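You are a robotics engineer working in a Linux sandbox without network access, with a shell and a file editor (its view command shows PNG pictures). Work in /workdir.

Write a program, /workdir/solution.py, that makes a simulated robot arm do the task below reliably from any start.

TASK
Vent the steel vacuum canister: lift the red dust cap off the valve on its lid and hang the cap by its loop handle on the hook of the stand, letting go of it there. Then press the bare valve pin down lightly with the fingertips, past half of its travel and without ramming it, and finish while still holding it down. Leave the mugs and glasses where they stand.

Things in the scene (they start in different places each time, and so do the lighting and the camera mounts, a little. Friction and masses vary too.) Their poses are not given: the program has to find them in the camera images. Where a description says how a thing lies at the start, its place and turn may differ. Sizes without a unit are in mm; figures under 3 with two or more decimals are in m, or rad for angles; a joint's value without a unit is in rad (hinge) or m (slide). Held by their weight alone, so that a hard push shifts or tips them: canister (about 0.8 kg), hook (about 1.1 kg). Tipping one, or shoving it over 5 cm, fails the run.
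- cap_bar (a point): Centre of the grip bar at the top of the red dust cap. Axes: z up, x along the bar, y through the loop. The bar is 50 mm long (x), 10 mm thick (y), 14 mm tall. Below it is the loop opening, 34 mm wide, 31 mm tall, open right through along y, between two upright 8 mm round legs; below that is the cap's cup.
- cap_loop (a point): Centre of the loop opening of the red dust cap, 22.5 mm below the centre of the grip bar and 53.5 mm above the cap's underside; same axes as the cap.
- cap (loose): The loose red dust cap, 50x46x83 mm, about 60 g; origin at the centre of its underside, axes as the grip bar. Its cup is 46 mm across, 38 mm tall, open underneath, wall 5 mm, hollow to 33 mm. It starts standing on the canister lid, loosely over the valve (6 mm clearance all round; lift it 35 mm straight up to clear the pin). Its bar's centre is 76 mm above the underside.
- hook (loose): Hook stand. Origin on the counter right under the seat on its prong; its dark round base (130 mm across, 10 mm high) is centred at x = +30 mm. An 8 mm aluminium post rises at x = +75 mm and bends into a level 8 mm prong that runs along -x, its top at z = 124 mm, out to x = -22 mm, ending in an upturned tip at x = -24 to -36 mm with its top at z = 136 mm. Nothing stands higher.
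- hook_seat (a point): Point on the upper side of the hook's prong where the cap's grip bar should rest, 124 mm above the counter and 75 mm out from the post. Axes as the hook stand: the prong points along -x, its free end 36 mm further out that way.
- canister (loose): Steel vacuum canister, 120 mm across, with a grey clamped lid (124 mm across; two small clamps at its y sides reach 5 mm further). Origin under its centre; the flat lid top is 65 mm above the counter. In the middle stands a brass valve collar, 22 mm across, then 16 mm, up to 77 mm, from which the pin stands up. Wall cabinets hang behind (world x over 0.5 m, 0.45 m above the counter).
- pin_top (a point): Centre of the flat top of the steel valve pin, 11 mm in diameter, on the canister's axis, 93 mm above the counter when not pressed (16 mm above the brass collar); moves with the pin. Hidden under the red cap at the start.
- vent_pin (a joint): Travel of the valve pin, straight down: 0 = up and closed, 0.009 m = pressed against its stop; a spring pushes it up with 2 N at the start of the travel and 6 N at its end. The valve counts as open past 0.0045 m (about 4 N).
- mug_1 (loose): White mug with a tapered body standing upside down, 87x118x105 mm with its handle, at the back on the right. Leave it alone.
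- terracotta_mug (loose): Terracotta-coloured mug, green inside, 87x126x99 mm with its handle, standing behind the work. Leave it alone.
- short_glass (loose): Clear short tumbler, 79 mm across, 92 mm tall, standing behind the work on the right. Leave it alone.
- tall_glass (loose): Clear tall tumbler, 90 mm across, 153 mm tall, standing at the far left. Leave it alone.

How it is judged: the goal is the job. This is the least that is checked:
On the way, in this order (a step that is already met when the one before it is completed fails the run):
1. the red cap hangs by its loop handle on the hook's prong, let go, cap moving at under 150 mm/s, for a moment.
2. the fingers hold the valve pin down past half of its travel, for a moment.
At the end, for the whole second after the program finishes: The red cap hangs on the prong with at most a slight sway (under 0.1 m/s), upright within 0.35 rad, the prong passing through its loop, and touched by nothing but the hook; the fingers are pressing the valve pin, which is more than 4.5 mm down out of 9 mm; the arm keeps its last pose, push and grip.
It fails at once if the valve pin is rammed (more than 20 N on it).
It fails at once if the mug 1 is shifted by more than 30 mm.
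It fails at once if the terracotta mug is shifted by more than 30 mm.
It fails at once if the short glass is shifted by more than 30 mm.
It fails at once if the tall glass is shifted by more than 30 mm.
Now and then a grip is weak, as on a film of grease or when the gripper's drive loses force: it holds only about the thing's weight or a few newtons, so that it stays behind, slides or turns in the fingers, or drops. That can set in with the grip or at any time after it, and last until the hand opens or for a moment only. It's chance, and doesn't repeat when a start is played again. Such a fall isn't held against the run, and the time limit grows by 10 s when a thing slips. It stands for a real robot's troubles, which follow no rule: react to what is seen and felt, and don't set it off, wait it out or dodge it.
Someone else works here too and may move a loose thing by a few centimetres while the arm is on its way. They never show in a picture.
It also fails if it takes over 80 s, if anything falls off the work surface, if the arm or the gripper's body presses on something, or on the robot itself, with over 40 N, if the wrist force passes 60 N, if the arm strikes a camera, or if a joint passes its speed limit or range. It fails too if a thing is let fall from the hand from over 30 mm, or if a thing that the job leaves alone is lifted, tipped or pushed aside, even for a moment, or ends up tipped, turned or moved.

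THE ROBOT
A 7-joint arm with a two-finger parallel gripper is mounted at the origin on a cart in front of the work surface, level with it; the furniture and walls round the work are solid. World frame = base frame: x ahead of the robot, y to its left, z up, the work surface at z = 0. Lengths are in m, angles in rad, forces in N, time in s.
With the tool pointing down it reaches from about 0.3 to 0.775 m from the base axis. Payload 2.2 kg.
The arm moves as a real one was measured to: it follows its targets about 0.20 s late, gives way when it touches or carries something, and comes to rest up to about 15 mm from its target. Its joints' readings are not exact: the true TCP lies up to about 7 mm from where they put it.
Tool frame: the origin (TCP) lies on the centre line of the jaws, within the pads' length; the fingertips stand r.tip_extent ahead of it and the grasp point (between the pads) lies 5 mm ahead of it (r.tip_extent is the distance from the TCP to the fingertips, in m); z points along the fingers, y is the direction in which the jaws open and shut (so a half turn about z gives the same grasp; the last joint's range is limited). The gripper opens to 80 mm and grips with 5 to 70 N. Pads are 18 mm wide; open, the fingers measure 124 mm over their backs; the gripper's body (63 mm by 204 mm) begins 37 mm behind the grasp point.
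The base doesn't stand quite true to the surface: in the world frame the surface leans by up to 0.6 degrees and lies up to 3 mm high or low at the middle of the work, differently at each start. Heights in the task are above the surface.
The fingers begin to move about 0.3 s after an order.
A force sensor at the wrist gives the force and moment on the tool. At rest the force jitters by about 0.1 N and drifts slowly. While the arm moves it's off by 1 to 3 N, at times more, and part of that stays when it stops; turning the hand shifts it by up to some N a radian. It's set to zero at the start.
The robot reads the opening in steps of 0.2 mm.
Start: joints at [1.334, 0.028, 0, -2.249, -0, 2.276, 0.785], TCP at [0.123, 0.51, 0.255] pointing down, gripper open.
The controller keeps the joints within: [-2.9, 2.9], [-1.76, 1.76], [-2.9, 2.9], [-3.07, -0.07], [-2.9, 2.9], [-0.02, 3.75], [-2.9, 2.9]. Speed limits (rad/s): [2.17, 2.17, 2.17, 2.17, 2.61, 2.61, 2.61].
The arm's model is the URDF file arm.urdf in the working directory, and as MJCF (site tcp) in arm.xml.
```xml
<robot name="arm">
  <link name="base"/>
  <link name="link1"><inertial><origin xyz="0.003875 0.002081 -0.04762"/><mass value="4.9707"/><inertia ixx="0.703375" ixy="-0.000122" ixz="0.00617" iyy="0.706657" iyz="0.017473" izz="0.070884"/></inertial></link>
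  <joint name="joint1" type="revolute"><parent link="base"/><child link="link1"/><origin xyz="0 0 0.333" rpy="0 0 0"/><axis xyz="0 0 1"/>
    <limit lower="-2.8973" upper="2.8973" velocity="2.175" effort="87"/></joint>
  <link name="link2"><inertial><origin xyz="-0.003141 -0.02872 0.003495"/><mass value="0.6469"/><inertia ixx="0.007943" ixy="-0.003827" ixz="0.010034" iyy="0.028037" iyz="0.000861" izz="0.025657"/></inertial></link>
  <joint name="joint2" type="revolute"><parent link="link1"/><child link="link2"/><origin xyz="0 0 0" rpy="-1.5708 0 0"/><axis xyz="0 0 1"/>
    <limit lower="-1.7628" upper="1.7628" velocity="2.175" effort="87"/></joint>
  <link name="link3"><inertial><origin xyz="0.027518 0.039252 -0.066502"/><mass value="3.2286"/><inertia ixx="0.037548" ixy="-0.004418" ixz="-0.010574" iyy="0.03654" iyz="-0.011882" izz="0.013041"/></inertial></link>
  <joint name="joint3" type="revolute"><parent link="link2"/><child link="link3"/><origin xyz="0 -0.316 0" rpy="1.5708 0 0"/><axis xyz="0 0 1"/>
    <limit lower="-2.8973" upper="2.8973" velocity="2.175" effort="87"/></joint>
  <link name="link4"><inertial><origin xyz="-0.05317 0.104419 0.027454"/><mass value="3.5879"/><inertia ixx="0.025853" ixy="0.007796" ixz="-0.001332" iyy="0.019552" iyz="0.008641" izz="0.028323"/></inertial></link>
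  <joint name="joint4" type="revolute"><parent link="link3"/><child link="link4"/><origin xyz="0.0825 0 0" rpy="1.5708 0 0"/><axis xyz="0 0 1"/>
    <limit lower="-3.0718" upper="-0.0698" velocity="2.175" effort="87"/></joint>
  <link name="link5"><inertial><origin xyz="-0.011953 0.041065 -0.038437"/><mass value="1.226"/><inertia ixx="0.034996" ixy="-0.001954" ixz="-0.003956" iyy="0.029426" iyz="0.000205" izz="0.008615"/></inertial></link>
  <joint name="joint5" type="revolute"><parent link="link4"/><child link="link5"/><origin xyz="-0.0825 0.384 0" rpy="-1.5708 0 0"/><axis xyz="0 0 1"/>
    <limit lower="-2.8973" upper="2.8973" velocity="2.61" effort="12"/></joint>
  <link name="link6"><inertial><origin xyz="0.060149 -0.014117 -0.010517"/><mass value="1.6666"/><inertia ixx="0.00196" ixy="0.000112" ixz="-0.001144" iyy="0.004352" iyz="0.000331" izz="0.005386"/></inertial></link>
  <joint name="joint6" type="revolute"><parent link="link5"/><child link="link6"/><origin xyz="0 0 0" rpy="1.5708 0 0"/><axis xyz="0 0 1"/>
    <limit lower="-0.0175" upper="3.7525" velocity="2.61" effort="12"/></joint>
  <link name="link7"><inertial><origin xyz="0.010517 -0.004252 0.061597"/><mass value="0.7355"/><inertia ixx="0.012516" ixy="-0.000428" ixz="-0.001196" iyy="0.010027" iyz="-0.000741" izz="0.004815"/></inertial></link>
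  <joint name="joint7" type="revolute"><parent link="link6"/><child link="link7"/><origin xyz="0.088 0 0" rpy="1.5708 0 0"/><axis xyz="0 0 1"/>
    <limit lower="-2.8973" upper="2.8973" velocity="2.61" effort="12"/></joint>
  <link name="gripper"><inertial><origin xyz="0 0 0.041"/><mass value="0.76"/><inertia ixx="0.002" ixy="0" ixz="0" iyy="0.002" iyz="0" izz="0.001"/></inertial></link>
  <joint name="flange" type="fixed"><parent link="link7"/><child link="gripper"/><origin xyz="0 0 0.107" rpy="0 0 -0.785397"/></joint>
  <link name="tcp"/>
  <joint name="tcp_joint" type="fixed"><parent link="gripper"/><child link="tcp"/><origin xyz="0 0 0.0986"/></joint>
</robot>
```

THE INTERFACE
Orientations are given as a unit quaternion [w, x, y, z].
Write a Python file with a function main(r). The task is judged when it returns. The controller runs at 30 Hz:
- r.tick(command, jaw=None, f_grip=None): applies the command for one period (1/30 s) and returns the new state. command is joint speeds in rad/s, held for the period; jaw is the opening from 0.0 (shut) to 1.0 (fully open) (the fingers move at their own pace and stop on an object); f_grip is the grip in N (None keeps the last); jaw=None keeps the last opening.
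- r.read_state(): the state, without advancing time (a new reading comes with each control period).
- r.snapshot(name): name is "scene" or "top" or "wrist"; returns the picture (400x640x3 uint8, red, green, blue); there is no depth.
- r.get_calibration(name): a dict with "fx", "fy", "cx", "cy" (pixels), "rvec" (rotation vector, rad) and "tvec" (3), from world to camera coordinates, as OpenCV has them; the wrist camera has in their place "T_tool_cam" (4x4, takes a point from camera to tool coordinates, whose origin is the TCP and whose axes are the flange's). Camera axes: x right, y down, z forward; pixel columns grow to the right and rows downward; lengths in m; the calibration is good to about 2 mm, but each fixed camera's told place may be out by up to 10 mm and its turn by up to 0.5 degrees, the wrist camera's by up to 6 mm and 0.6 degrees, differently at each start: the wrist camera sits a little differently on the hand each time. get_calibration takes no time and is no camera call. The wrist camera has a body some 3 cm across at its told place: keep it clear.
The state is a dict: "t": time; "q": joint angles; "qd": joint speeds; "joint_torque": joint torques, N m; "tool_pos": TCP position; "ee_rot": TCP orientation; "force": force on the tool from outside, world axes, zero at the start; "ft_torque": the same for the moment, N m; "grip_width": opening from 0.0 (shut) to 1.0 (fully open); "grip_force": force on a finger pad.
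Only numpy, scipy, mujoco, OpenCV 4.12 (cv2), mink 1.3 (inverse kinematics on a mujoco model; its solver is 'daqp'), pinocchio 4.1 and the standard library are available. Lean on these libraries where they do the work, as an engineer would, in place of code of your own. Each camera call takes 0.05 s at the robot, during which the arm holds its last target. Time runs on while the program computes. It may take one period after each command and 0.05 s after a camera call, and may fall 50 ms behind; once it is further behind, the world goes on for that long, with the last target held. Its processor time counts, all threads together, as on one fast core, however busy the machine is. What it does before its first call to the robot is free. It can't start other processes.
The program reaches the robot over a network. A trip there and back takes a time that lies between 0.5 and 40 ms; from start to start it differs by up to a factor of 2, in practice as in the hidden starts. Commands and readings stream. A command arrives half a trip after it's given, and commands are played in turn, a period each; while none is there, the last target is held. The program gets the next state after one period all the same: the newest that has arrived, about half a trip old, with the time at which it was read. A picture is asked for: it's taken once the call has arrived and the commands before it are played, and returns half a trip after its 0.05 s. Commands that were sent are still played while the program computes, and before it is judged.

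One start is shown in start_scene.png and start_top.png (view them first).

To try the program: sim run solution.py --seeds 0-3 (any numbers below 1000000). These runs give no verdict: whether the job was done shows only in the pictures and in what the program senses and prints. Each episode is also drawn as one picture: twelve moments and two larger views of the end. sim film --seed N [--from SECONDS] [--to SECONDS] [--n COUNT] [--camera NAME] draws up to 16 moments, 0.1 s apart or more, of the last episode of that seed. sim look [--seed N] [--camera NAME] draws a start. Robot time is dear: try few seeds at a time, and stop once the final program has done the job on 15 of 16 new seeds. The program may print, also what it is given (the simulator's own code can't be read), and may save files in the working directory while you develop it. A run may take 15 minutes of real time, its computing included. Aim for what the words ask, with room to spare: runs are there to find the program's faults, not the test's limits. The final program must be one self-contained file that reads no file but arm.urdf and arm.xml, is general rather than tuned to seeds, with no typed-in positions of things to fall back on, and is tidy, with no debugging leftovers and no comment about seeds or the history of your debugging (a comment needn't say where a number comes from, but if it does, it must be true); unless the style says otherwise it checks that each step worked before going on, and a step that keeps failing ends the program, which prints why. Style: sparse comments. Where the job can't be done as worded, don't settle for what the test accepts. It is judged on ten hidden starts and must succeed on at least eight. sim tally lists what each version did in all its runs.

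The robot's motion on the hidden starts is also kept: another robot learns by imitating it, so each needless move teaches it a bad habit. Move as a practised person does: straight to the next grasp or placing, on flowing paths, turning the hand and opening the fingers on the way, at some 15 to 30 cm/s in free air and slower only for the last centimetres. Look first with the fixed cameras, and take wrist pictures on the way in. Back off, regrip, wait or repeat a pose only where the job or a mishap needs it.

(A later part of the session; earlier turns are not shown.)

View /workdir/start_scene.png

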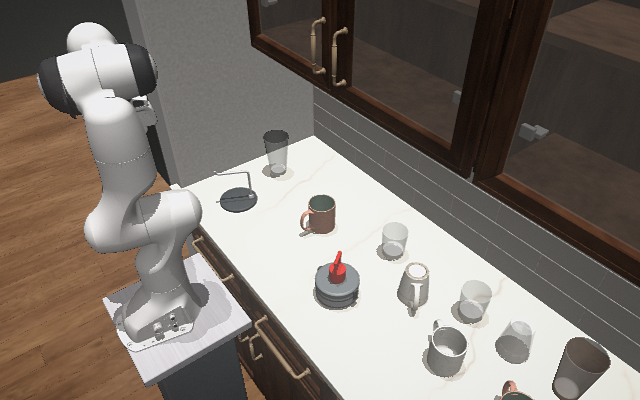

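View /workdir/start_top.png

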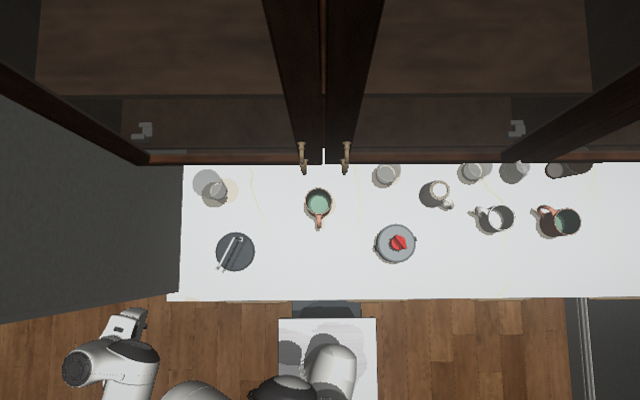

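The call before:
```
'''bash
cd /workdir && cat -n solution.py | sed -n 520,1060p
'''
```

```text
   520	        self.plan.update(self.target)
   521	        self.pose = hand_pose(self.tool(), self.target[0])
   522	        self.path, self.speed = self.pose[None], 0.0
   523	        self.stages = np.tile(self.pose, (2, 1))
   524	        self.history = [(self.state["t"], self.target)]
   525	        self.rate, self.trim, self.sliding = np.zeros(7), np.zeros(7), np.zeros(7)
   526	        self.force, self.level = np.zeros(3), np.zeros(3)
   527	        self.trail, self.bump_limit = [], self.ROUGH
   528	        self.jaw, self.held_width = 1.0, 0.0
   529	
   530	    def tool(self, ago=0.0):
   531	        self.probe.update(self.state["q"] - ago * self.state["qd"])
   532	        return self.probe.get_transform_frame_to_world("tcp", "site").as_matrix()
   533	
   534	    def opening(self):
   535	        return 0.08 * self.state["grip_width"]
   536	
   537	    def set_opening(self, width):
   538	        self.jaw = width / 0.08
   539	
   540	    def step(self, pose, hold_height=True):
   541	        for stage in self.stages:
   542	            stage += 0.38 * (pose - stage)
   543	            pose = stage
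   544	        self.pose = pose.copy()
   545	        self.history = self.history[-8:] + [(self.state["t"], self.plan.q)]
   546	        self.task.set_target(mink.SE3.from_matrix(hand_frames(pose)))
   547	        rate = mink.solve_ik(self.plan, [self.task, self.posture], DT, "daqp", damping=1e-6, limits=self.limits)
   548	        self.plan.integrate_inplace(rate, DT)
   549	        J = self.plan.get_frame_jacobian("tcp", "site")
   550	
   551	        # Feedback on the gap to the delayed plan; being early or late along the path is no error.
   552	        times, joints = zip(*self.history)
   553	        gap = J @ (np.array([np.interp(times[-1] - self.DELAY, times, q) for q in np.transpose(joints)])
   554	                   - self.state["q"])
   555	        travel = J[:3] @ (joints[-1] - joints[max(-6, -len(joints))]) / (5 * DT)
   556	        gap[:3] -= travel * (travel @ gap[:3]) / (travel @ travel + 0.02 ** 2)
   557	        gap[2] *= hold_height
   558	        fix = J.T @ np.linalg.solve(J @ J.T + 1e-4 * np.eye(6), gap)
   559	        gain = 2.0 / (1 + (np.linalg.norm(travel) / 0.1) ** 2)
   560	        trim = (self.trim + gain * DT * fix).clip(-0.04, 0.04)
   561	
   562	        self.sliding = (self.sliding + (rate * DT + trim - self.trim) / 0.002).clip(-1, 1)
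   563	        torque = (0.6 * self.plan.get_inertia_matrix() @ (rate - self.rate) / DT + 0.75 * self.FRICTION * self.sliding
   564	                  + 0.9 * (self.DAMPING * rate + J.T @ (self.TOOL_DAMPING * (J @ rate))))
   565	        lead = np.linalg.solve(np.diag(self.STIFFNESS) + J.T * self.TOOL_STIFFNESS @ J, torque)
   566	        self.rate, self.trim = rate, trim
   567	        wanted = self.plan.q + lead + trim + 0.25 * fix
   568	        command = ((wanted - self.target) / DT).clip(-1.9, 1.9)
   569	        self.target = self.target + command * DT
   570	        self.state = self.r.tick(command, jaw=self.jaw, f_grip=self.GRIP)
   571	        self.force += 0.35 * (self.state["force"] - self.force)
   572	        self.level += (0.08 if self.bump_limit == self.ROUGH else 0.025) * (self.force - self.level)
   573	        if self.opening() < self.held_width - 0.005:
   574	            self.held_width = 0.0
   575	            raise Mishap("the cap slipped out of the fingers")
   576	        if np.linalg.norm(self.force - self.level) > self.bump_limit + 12 * self.speed:
   577	            self.bump_limit = np.inf
   578	            raise Bump("the hand ran into something")
   579	
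   580	    def guard(self, limit):
   581	        """From here on, a change of force over `limit` (more at speed) is a bump; `back_out` leads back here."""
   582	        self.trail, self.bump_limit = [self.path[0]], limit
   583	
   584	    def distances(self):
   585	        return np.r_[0, np.cumsum(np.linalg.norm(np.diff(self.path * METRIC, axis=0), axis=1) + 1e-9)]
   586	
   587	    def follow(self, path=None, until=0.0, careful=0.03):
   588	        """Go on along the path until `until` is left of it, slowly over the last `careful` metres."""
   589	        if path is not None:
   590	            self.path = np.asarray(path)
   591	        path, s = self.path, self.distances()
   592	        if s[-1] <= until + 1e-5:
   593	            return
   594	        marks = np.linspace(0, s[-1], int(s[-1] / 0.004) + 3)
   595	        even = np.array([np.interp(marks, s, column) for column in path.T[:3]])
   596	        bend = np.linalg.norm(np.gradient(np.gradient(even, marks, axis=1), marks, axis=1), axis=0)
   597	        limit = np.sqrt(1.0 / (bend + 1e-6)).clip(0.04, self.FAST)
   598	        limit = np.where(marks > s[-1] - careful, np.minimum(limit, self.SLOW), limit)
   599	        if careful:
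   600	            limit[marks > s[-1] - 0.005] = 0.035
   601	        limit[-1] = 0.0
   602	        braking = np.minimum.accumulate((limit ** 2 + 2 * self.ACCELERATION * marks)[::-1])[::-1]
   603	        limit = np.sqrt((braking - 2 * self.ACCELERATION * marks).clip(1e-4))
   604	        done = 0.0
   605	        while s[-1] - done > until:
   606	            self.speed = min(self.speed + self.ACCELERATION * DT, np.interp(done, marks, limit))
   607	            done = min(done + self.speed * DT, s[-1])
   608	            here = np.array([np.interp(done, s, column) for column in path.T])
   609	            self.path = np.vstack([here, path[s > done]])
   610	            self.trail.append(here)
   611	            self.step(here)
   612	
   613	    def retarget(self, goal, settled):
   614	        """Bend the rest of the path to a new goal, the change being complete `settled` metres before it."""
   615	        s, old = self.distances(), self.path[-1]
   616	        if len(s) < 12:
   617	            self.path = np.array([np.interp(np.linspace(0, s[-1], 12), s, column) for column in self.path.T]).T
   618	            s = self.distances()
   619	        moved = self.path - old
   620	        moved[:, :3] = apply(frame(rotvec=(goal[3] - old[3]) * UP), moved[:, :3])
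   621	        share = (s / min(max(s[-1] - settled, 0.004), max(s[-1], 1e-9))).clip(0, 1)[:, None]
   622	        self.path = self.path + (moved + goal - self.path) * share * share * (3 - 2 * share)
   623	
   624	    def brake(self):
   625	        self.path = self.path[self.distances() <= self.speed ** 2 / (2 * self.ACCELERATION)]
   626	        self.follow(careful=0)
   627	        self.speed = 0.0
   628	
   629	    def back_out(self, distance=np.inf):
   630	        self.path, self.speed = np.array([self.path[0]] + self.trail[::-1]), 0.0
   631	        self.follow(self.path[self.distances() <= distance])
   632	        self.level = self.force.copy()
   633	        self.guard(self.ROUGH)
   634	
   635	    def wait(self, seconds, until=lambda: False):
   636	        self.speed, self.path = 0.0, self.path[:1]
   637	        for _ in range(round(seconds / DT)):
   638	            if until():
   639	                break
   640	            self.step(self.path[0])
   641	
   642	
   643	# ---------------------------------------------------------------- the job
   644	
   645	class Job:
   646	    THREAD_Z, REST_Z, REST_X = 0.0725, SEAT_Z - BAR_UNDERSIDE, 0.004
   647	    EXPOSURE_LAG = 0.008
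   648	
   649	    def __init__(self, r):
   650	        self.r = r
   651	        self.calibration = {name: r.get_calibration(name) for name in ("top", "scene", "wrist")}
   652	        self.room = Room(self.fixed_view("top"), self.fixed_view("scene"))
   653	        self.arm = Arm(r)
   654	        self.mount = wrist_mount(r.snapshot("wrist"), self.calibration["wrist"], self.arm.opening())
   655	        self.in_hand = None
   656	
   657	    def fixed_view(self, name):
   658	        return View(self.r.snapshot(name), self.calibration[name])
   659	
   660	    def wrist_view(self):
   661	        tool, half = self.arm.tool(ago=self.EXPOSURE_LAG), self.arm.opening() / 2
   662	        view = View(self.r.snapshot("wrist"), self.calibration["wrist"], tool @ self.mount)
   663	        for side in (1, -1):
   664	            view.hide(apply(tool, box((0, side * (half + 0.008), -0.008), (0.011, 0.0095, 0.0165))))
   665	            view.hide(apply(tool, box((0, side * (half + 0.014), -0.02), (0.012, 0.014, 0.015))))
   666	        return view, tool
   667	
   668	    def spheres(self, opening, in_hand=None):
   669	        parts = [HAND, [(*self.mount[:3, 3], 0.022)]]
   670	        parts += [[(0, side * (opening / 2 + 0.01), -0.002, 0.013)] for side in (1, -1)]
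   671	        if in_hand is not None:
   672	            parts += [[(*apply(in_hand, z * UP), 0.025)] for z in (0.017, 0.06)]
   673	        return np.vstack(parts)
   674	
   675	    def see_cap(self, view, guess, sway=0.005):
   676	        blob = red_blob(view)
   677	        if blob is None:
   678	            return None
   679	        spread = (0.01, 0.01, 0.01, sway, sway, 0.2)
   680	        T, fit = fit_model(view, view.hue, CAP, guess, spread)
   681	        if fit < 0.75:
   682	            middle = apply(guess, 0.04 * UP)
   683	            guess = frame(view.on_plane(blob[0], middle[2]) - middle) @ guess
   684	            guess, _ = search(view, slopes(view.unred, 3, 0.1), CAP, turned(guess, np.arange(-3, 4) * 0.2),
   685	                              square(0.018, 0.003), 10)
   686	            T, fit = max((T, fit), fit_model(view, view.hue, CAP, guess, spread), key=lambda result: result[1])
   687	        return T if fit > 0.5 else None
   688	
   689	    def see_hook(self, view, wide):
   690	        view = copy.copy(view)
   691	        view.hidden = view.hidden | cv2.dilate(view.red, np.ones((9, 9), np.uint8))
   692	        spread = (0.01, 0.01, 0.006, 0.005, 0.005, 0.1)
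   693	        T, fit = (None, 0) if wide else fit_model(view, view.light, HOOK, self.room.hook, spread, reaches=(8, 4, 3, 2))
   694	        if fit < 0.7:
   695	            field = slopes(view.light, 2.5, 0.05)
   696	            T, _ = search(view, field, HOOK[:1], [self.room.hook], square(0.072, 0.003), 12)
   697	            T, _ = fit_model(view, view.light, HOOK[:1], T, (0.01, 0.01, 0.003, 0, 0, 0), 10, reaches=(8, 4))
   698	            T, _ = search(view, field, HOOK[1::2], turned(T, np.arange(-7, 8) * 0.06, (0.03, 0, 0)),
   699	                          square(0.002, 0.002), 10)
   700	            T, fit = fit_model(view, view.light, HOOK, T, spread, reaches=(8, 4, 3, 2))
   701	        if fit > 0.55:
   702	            self.room.hook = T
   703	        return fit > 0.55
   704	
   705	    def see_canister(self, view):
   706	        T, _ = search(view, slopes(view.light, 2.5, 0.05), CANISTER, [self.room.canister], square(0.072, 0.003), 8)
   707	        T, fit = fit_model(view, view.light, CANISTER, T, (0.01, 0.01, 0.004, 0.005, 0.005, 0), reaches=(8, 4, 3, 2))
   708	        if fit > 0.45:
   709	            self.room.canister = T
   710	        return fit > 0.45
   711	
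   712	    def see_held_cap(self, view, tool):
   713	        view.place(self.mount)
   714	        spread = (0.004, 0.002, 0.004, 0.01, 0.01, 0.02) + 0.07 * np.r_[0, 0, 0, np.abs(self.in_hand[1, :3])]
   715	        T, fit = fit_model(view, view.hue, CAP, self.in_hand, spread, reaches=(8, 4, 2))
   716	        if fit < 0.6:
   717	            swings = [frame(rotvec=(0, angle, 0)) @ self.in_hand for angle in np.arange(-6, 7) * 0.12]
   718	            T, _ = search(view, slopes(view.unred, 3, 0.1), CAP, swings,
   719	                          grid(np.arange(-5, 6) * 0.002, [0], np.arange(-1, 10) * 0.002), 10)
   720	            T, fit = fit_model(view, view.hue, CAP, T, spread, reaches=(8, 4, 2))
   721	        view.place(tool @ self.mount)
   722	        if fit < 0.4:
   723	            raise Bump("the cap is not where the fingers should hold it")
   724	        self.in_hand = T
   725	
   726	    def approach(self, aim, looks, careful, limit):
   727	        """Follow the arm's path, correcting its goal from wrist pictures. `looks` holds for each picture
   728	        how much of the path is left when it is taken and when its correction must be complete."""
   729	        while len(looks) > 1 and looks[1][0] > self.arm.distances()[-1]:
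   730	            looks = looks[1:]
   731	        for k, (left, settled) in enumerate(looks):
   732	            self.arm.follow(until=left, careful=careful)
   733	            if k == 0:
   734	                self.arm.guard(limit)
   735	            goal = aim()
   736	            if goal is not None:
   737	                self.arm.retarget(goal, settled)
   738	            elif left < 0.08:
   739	                raise Bump("the wrist camera lost sight of the goal")
   740	
   741	    def close_on(self, width, skew=0.0):
   742	        arm = self.arm
   743	        arm.follow(until=0.006, careful=0.06)
   744	        arm.set_opening(0)
   745	        arm.follow()
   746	        arm.guard(arm.ROUGH)
   747	        arm.wait(2.0, lambda: arm.state["grip_force"] > 0.6 * arm.GRIP or arm.opening() < width - 0.005)
   748	        if not -0.004 < arm.opening() - width < 0.004 + 0.04 * skew:
   749	            raise Mishap("the fingers did not close on the cap")
   750	        arm.held_width = width
   751	        self.in_hand = np.linalg.inv(arm.tool()) @ self.room.cap
   752	        self.in_hand[1, 3] = -0.05 * self.in_hand[1, 2]
   753	
   754	    def let_go(self):
   755	        arm = self.arm
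   756	        width, arm.held_width = arm.opening(), 0.0
   757	        arm.set_opening(width + (0.022 if width > 0.03 else 0.009))
   758	        arm.wait(1.2, lambda: arm.opening() > width + 0.002)
   759	
   760	    def aim_at_cap(self, pose_for, sway):
   761	        cap = self.see_cap(self.wrist_view()[0], self.room.cap, sway)
   762	        if cap is not None:
   763	            self.room.cap = cap
   764	            return pose_for(cap)
   765	
   766	    def grasp_pose(self, cap, yaw, lean):
   767	        """The hand at the bar, across it or on its ends, whichever is nearest the given yaw."""
   768	        yaw += wrap(heading(cap) - yaw, np.pi / 2)
   769	        on_ends = abs(np.sin(yaw - heading(cap))) > 0.7
   770	        pads = apply(cap, (0, 0, BAR_Z + (0.0 if on_ends else 0.0055)))
   771	        return backed(np.r_[pads, yaw, lean], 0.005), on_ends
   772	
   773	    def hook_poses(self, in_hand, yaw):
   774	        """Control poses that bring the loop before the prong, over its tip and down on the seat."""
   775	        hook = self.room.hook
   776	        options = [hand_pose(hook @ frame(rotvec=turn * UP) @ np.linalg.inv(in_hand), yaw)
   777	                   for turn in (np.pi / 2, -np.pi / 2)]
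   778	        base = min(options, key=lambda pose: abs(pose[3] - yaw))
   779	        bar = np.linalg.inv(hook) @ hand_frames(base) @ in_hand @ (0, 0, BAR_UNDERSIDE, 1)
   780	        across = abs(in_hand[1, 1]) > 0.7
   781	        overhang = across * max(self.r.tip_extent + 0.001 - apply(in_hand, BAR_UNDERSIDE * UP)[2], 0)
< truncated lines 263-278 >
...2, -np.pi / 2)):
   798	                yaw = heading(room.hook) + turn
   799	                poses = np.array(self.hook_poses(in_hand, yaw)[1:])
   800	                there = room.risk([poses, poses + toward_wall], self.spheres(0.06 if on_ends else 0.018))
   801	                cost = (here + there.max(1).mean() + 0.5 * lean + abs(slant[1])
   802	                        + 0.1 * (abs(grasp[3] - start[3]) + abs(yaw - grasp[3])))
   803	                if cost < best[0]:
   804	                    best = cost, grasp, on_ends, yaw
   805	        return best[1:]
   806	
   807	    def need_room(self, pose, opening):
   808	        if self.room.clearance(pose[None], self.spheres(opening), clutter_top=0)[0] < -0.003:
   809	            raise Failure("there is no room for the hand where the cap is")
   810	
   811	    def pick(self):
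   812	        arm, room = self.arm, self.room
   813	        grasp, on_ends, hook_yaw = self.choose_grasp(room.cap)
   814	        opening, width = (0.078, 0.05) if on_ends else (0.045, 0.01)
   815	        if room.cap[2, 3] < 0.04:
   816	            self.need_room(grasp, opening)
   817	        arm.set_opening(opening)
   818	        near = np.linalg.norm((arm.path[0] - grasp)[:2]) < 0.04
   819	        over = np.clip(arm.path[0][2] - grasp[2] - 0.02, 0.06, 0.1) if near else 0.1
   820	        arm.path = room.route([arm.path[0]], [raised(grasp, h) for h in (over, 0.005, 0)], self.spheres(opening))
   821	        self.approach(lambda: self.aim_at_cap(lambda cap: self.grasp_pose(cap, *grasp[3:])[0], 0.005),
   822	                      [(0.1, 0.045), (0.043, 0.027)], 0.035, 6.0)
   823	        self.close_on(width)
   824	        if abs(room.cap[2, 3] - LID_Z) < 0.012 and np.linalg.norm((room.cap - room.canister)[:2, 3]) < 0.07:
   825	            room.canister = frame(room.cap[:3, 3] - LID_Z * UP)
   826	        return hook_yaw
   827	
   828	    def on_prong(self, cap, play):
   829	        """Whether the prong passes through the loop, at most `play` below the bar."""
   830	        relative = np.linalg.inv(self.room.hook) @ cap
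   831	        x, y, z = apply(relative, BAR_UNDERSIDE * UP)
   832	        return -0.03 < x < 0.06 and abs(y) < 0.016 and -0.012 < z - SEAT_Z < play and relative[2, 2] > 0.94
   833	
   834	    def thread(self, yaw):
   835	        arm = self.arm
   836	
   837	        def aim():
   838	            view, tool = self.wrist_view()
   839	            self.see_held_cap(view, tool)
   840	            left = arm.distances()[-1]
   841	            if not self.see_hook(view, wide=left > 0.16):
   842	                return None
   843	            if left < 0.02 and not self.on_prong(tool @ self.in_hand, 0.028):
   844	                raise Bump("the prong is not in the loop")
   845	            return self.hook_poses(self.in_hand, yaw)[-1]
   846	
   847	        self.approach(aim, [(0.2, 0.13), (0.125, 0.085), (0.075, 0.062), (0.012, 0.003)], 0.09, 4.0)
   848	        arm.guard(arm.ROUGH)
   849	        arm.follow(careful=0.09)
   850	
   851	    def hang(self, yaw):
   852	        arm, room = self.arm, self.room
   853	        start, poses = arm.path[0], self.hook_poses(self.in_hand, yaw)
   854	        spheres = self.spheres(arm.opening(), self.in_hand)
   855	        x, y, z = apply(np.linalg.inv(room.hook) @ room.cap, BAR_UNDERSIDE * UP)
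   856	        if -0.045 < x < 0.075 and abs(y) < 0.025 and z > 0.11:  # caught on the prong, off its seat
   857	            arm.path = spline([start, raised(start, poses[-2][2] - start[2]), *poses[-2:]], 80)
   858	        else:
   859	            arm.path = room.route([raised(start, h) for h in (0, 0.002, max(0.09, 0.21 - start[2]))], poses, spheres)
   860	        for _ in range(3):
   861	            try:
   862	                self.thread(yaw)
   863	                break
   864	            except Bump as bump:
   865	                print(f"{bump}; backing out")
   866	                arm.back_out(0.2)
   867	                arm.path = room.route([arm.path[0]], self.hook_poses(self.in_hand, yaw), spheres)
   868	        else:
   869	            raise Failure("the loop would not go on the prong")
   870	        self.let_go()
   871	        room.cap = arm.tool() @ self.in_hand
   872	
   873	    def leave_hook(self):
   874	        """Set off for the valve, and see on the way up that the cap stays hanging."""
   875	        arm, room = self.arm, self.room
   876	        start, spheres = arm.path[0], self.spheres(0)
   877	        options = np.array([self.pin_pose(start[3] + turn, lean)
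   878	                            for turn in np.arange(-12, 13) * 0.15 for lean in (0, 0.2)])
   879	        cost = (room.risk(options - (0, 0, 0.009, 0, 0), spheres[:-2])
   880	                + 0.1 * np.abs(options[:, 3] - start[3]) + options[:, 4])
   881	        goal = options[cost.argmin()]
   882	        lift = [raised(start, h) for h in (0, 0.002, max(0.21 - start[2], 0.01))]
   883	        arm.path = room.route(lift, [raised(goal, h) for h in (0.1, 0.005, 0)], spheres)
   884	        if start[2] < 0.18:
   885	            arm.follow(until=arm.distances()[-1] - 0.07)
   886	            cap = self.see_cap(self.wrist_view()[0], room.cap, 0.05)
   887	            if cap is None or not self.on_prong(cap, 0.012):
   888	                raise Mishap("the cap did not stay on the hook")
   889	        arm.set_opening(0)
   890	
   891	    def find_cap(self):
   892	        """Look for the cap wherever it has come to rest."""
   893	        arm = self.arm
   894	        arm.held_width = 0.0
   895	        arm.brake()
   896	        if arm.opening() > 0.003:
   897	            self.let_go()
   898	        here = arm.path[0]
   899	        up = backed(here, 0.04 * (here[2] < 0.15))
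   900	        arm.follow(spline([here, up, np.r_[up[:2], max(up[2], 0.21), up[3], 0]], 60), careful=0)
   901	        arm.set_opening(0.078)
   902	        arm.wait(0.4)
   903	        for _ in range(4):
   904	            wrist = self.wrist_view()[0]
   905	            blob = red_blob(wrist)
   906	            if blob is not None and (np.abs(blob[0] - (320, 180)) < (190, 100)).all():
   907	                if wrist.shows(wrist.project(self.room.hook[None, :3, 3]))[0] and self.see_hook(wrist, wide=True):
   908	                    for vertices, _, _ in HOOK[1:]:
   909	                        wrist.hide(apply(self.room.hook, vertices))
   910	                wrist.hidden &= 1 - wrist.red
   911	                cap = cap_in_any_pose(wrist)
   912	                if cap is not None:
   913	                    return cap
   914	            A, b = np.diag([0, 0, 0.02]), 0.02 * 0.04 * UP
   915	            for view in (wrist, self.fixed_view("top"), self.fixed_view("scene")):
   916	                blob = red_blob(view)
   917	                if blob is not None:
   918	                    d = view.ray(blob[0])
   919	                    across = np.eye(3) - np.outer(d, d) / (d @ d)
   920	                    A, b = A + across, b + across @ view.pose[:3, 3]
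   921	            here = arm.path[0]
   922	            if A[0, 0] > 0:
   923	                spot = np.linalg.solve(A, b)
   924	                if spot[2] < -0.05 or not 0.23 < np.hypot(*spot[:2]) < 0.7:
   925	                    raise Failure("the cap fell out of reach")
   926	                spot[:2] *= max(1, 0.31 / np.hypot(*spot[:2]))
   927	            else:
   928	                spot = np.array([0.36, here[1] - 0.18 * np.sign(here[1]), 0])
   929	            options = np.array([(*spot[:2], max(spot[2] + 0.14, 0.2), here[3] + turn, 0) for turn in np.arange(-3, 4) * 0.5])
   930	            cost = self.room.risk(options, self.spheres(0.078)) + 0.05 * np.abs(options[:, 3] - here[3])
   931	            arm.follow(self.room.route([here], [options[cost.argmin()]] * 2, self.spheres(0.078)), careful=0)
   932	            arm.wait(0.2)
   933	        raise Failure("the cap cannot be found")
   934	
   935	    def stand_up(self):
   936	        """Take the lying cap by its cup and set it upright. Where the hand cannot lean over it,
   937	        lay it down in the open instead."""
   938	        arm, room = self.arm, self.room
   939	
   940	        def cup_pose(cap, yaw, lean):
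   941	            return backed(np.r_[apply(cap, 0.019 * UP) + 0.003 * UP, yaw, lean], 0.005)
   942	
   943	        here, spheres = arm.path[0], self.spheres(0.074)
   944	        bar = np.arctan2(room.cap[1, 2], room.cap[0, 2])
   945	        ways = [(half * np.pi, skew, 0) for half in range(-2, 3) for skew in (0, -0.3, 0.3, -0.6, 0.6)]
   946	        ways = np.array(ways + [(half * np.pi, 0, lean) for half in (-2, 0, 2) for lean in (-0.35, -0.55)])
   947	        options = np.array([cup_pose(room.cap, bar + half + skew, lean) for half, skew, lean in ways])
   948	        twist = options[:, 3] - np.arctan2(options[:, 1], options[:, 0])
   949	        unfit = ((room.clearance(options, spheres) < 0.004)
   950	                 | (options[:, 4] < 0) & ((twist > 2.5) | (np.hypot(*options[:, :2].T) < 0.31)))
   951	        cost = (room.risk(options, spheres) + 5 * unfit + 1.2 * ways[:, 2] + 0.5 * np.abs(ways[:, 1])
   952	                + 0.03 * np.abs(options[:, 3] - here[3]))
   953	        grasp, skew = options[cost.argmin()], abs(ways[cost.argmin(), 1])
   954	        self.need_room(grasp, 0.074)
   955	        arm.set_opening(0.074)
   956	        over = np.r_[backed(grasp, 0.1)[:2], 0.18, grasp[3], 0]
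   957	        arm.path = room.route([here], [over, *(backed(grasp, d) for d in (0.09, 0.005, 0))], spheres)
   958	        self.approach(lambda: self.aim_at_cap(lambda cap: cup_pose(cap, *grasp[3:]), 0.1),
   959	                      [(0.1, 0.05), (0.06, 0.035)], 0.11, 5.0)
   960	        self.close_on(2 * CUP_RADIUS, skew)
   961	
   962	        lean = 1.05 if grasp[4] < 0 else 0.0
   963	        turn = 1.7 if np.cos(grasp[3] - bar) > 0 else 1.7 - np.pi
   964	        held = apply(hand_frames((0, 0, 0, 0, lean)) @ self.in_hand, np.vstack([part[0] for part in CAP]))
   965	        spots = grid(np.arange(room.front + 0.11, 0.47, 0.02), np.arange(-0.3, 0.31, 0.02), [0.002 - held[:, 2].min()])
   966	        options = np.array([(*spot, np.arctan2(spot[1], spot[0]) + turn + extra, lean)
   967	                            for spot in spots for extra in (-0.3, 0, 0.3)])
   968	        spheres = np.vstack([self.spheres(0.078, self.in_hand), (0, 0, 0, 0.03)])
   969	        leaning = options * (1, 1, 1, 1, 0) + (0, 0, 0.02, 0, 0)
   970	        cost = (room.risk(raised(options, 0.015), spheres) + room.risk(leaning, spheres)
   971	                + 0.3 * np.linalg.norm(options[:, :2] - grasp[:2], axis=1))
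   972	        goal = options[cost.argmin()]
   973	        start = arm.path[0]
   974	        lift = [start, raised(start, 0.05), np.r_[start[:2], 0.17, start[3], 0]]
   975	        arm.follow(room.route(lift, [np.r_[goal[:2], 0.17, goal[3], 0], raised(goal, 0.09), raised(goal, 0.02), goal],
   976	                              spheres))
   977	        arm.wait(0.15)
   978	
   979	    def pin_pose(self, yaw, lean):
   980	        return backed(np.r_[apply(self.room.canister, PIN_Z * UP), yaw, lean], self.r.tip_extent)
   981	
   982	    def push_pin(self):
   983	        """Come down on the pin and push until the spring's force and the travel both say it is open."""
   984	        arm = self.arm
   985	        turn = arm.path[-1][3:]
   986	        self.approach(lambda: self.pin_pose(*turn) if self.see_canister(self.wrist_view()[0]) else None,
   987	                      [(0.1, 0.045), (0.033, 0.016)], 0.035, 10.0)
   988	        touch = arm.path[-1]
   989	        arm.follow(until=0.012)
   990	        pose, free, pin_height, felt = arm.path[0], [arm.level[2]] * 2, touch[2], False
   991	        arm.path = touch[None]
   992	
   993	        def progress():
   994	            return pin_height - arm.state["tool_pos"][2], arm.force[2] - np.mean(free[-10:])
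   995	
   996	        for _ in range(180):
   997	            depth, push = progress()
   998	            if not felt and depth < -0.003:
   999	                free.append(arm.state["force"][2])
  1000	            elif not felt and push > 1.2:
  1001	                pin_height, felt = pin_height - np.clip(depth - 0.0018, -0.003, 0.002), True
  1002	            if (depth > 0.0066 and push > 4.7) or push > 7 or depth > 0.013:
  1003	                break
  1004	            speed = np.clip(min(5 * (0.007 - depth), 0.009 * (5.5 - push)), 0.004, 0.03)
  1005	            pose = np.r_[touch[:2], pose[2] - DT * speed, touch[3:]]
  1006	            arm.step(pose, hold_height=depth < -0.003)
  1007	        for _ in range(10):
  1008	            arm.step(pose, hold_height=False)
  1009	        arm.path = pose[None]
  1010	        depth, push = progress()
  1011	        if push < 4.0 or not 0.0055 < depth < 0.0125:
  1012	            raise Mishap(f"the pin is not held down ({push:.1f} N at {1000 * depth:.1f} mm)")
  1013	        print(f"valve held open: {push:.1f} N, about {1000 * depth:.1f} mm down")
  1014	
  1015	    def hang_cap(self):
  1016	        for attempt in range(7):
  1017	            try:
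  1018	                if attempt:
  1019	                    self.room.cap = self.find_cap()
  1020	                if self.arm.state["t"] > 70:
  1021	                    break
  1022	                if self.room.cap[2, 2] < 0.6:
  1023	                    self.stand_up()
  1024	                    continue
  1025	                if not self.on_prong(self.room.cap, 0.012):
  1026	                    self.hang(self.pick())
  1027	                return self.leave_hook()
  1028	            except Mishap as mishap:
  1029	                print(f"{mishap}; looking again")
  1030	                if isinstance(mishap, Bump):
  1031	                    self.arm.back_out(0.015 if self.arm.held_width else 0.05)
  1032	                self.arm.guard(self.arm.ROUGH)
  1033	        raise Failure("the cap could not be hung on the hook")
  1034	
  1035	    def vent(self):
  1036	        arm = self.arm
  1037	        for _ in range(3):
  1038	            try:
  1039	                return self.push_pin()
  1040	            except Mishap as mishap:
  1041	                print(f"{mishap}; rising to look again")
  1042	                goal = self.pin_pose(*arm.path[-1][3:])
  1043	                arm.speed, arm.bump_limit = 0.0, np.inf
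  1044	                arm.follow([arm.path[0], np.r_[arm.path[0][:2], goal[2] + 0.1, arm.path[0][3:]]], careful=0)
  1045	                arm.path = spline([arm.path[0], *(raised(goal, h) for h in (0.1, 0.005, 0))], 120)
  1046	        raise Failure("the valve pin could not be pressed")
  1047	
  1048	
  1049	def main(r):
  1050	    try:
  1051	        job = Job(r)
  1052	        job.hang_cap()
  1053	        job.vent()
  1054	    except (Failure, Mishap) as reason:
  1055	        print(f"Stopped: {reason}")
```

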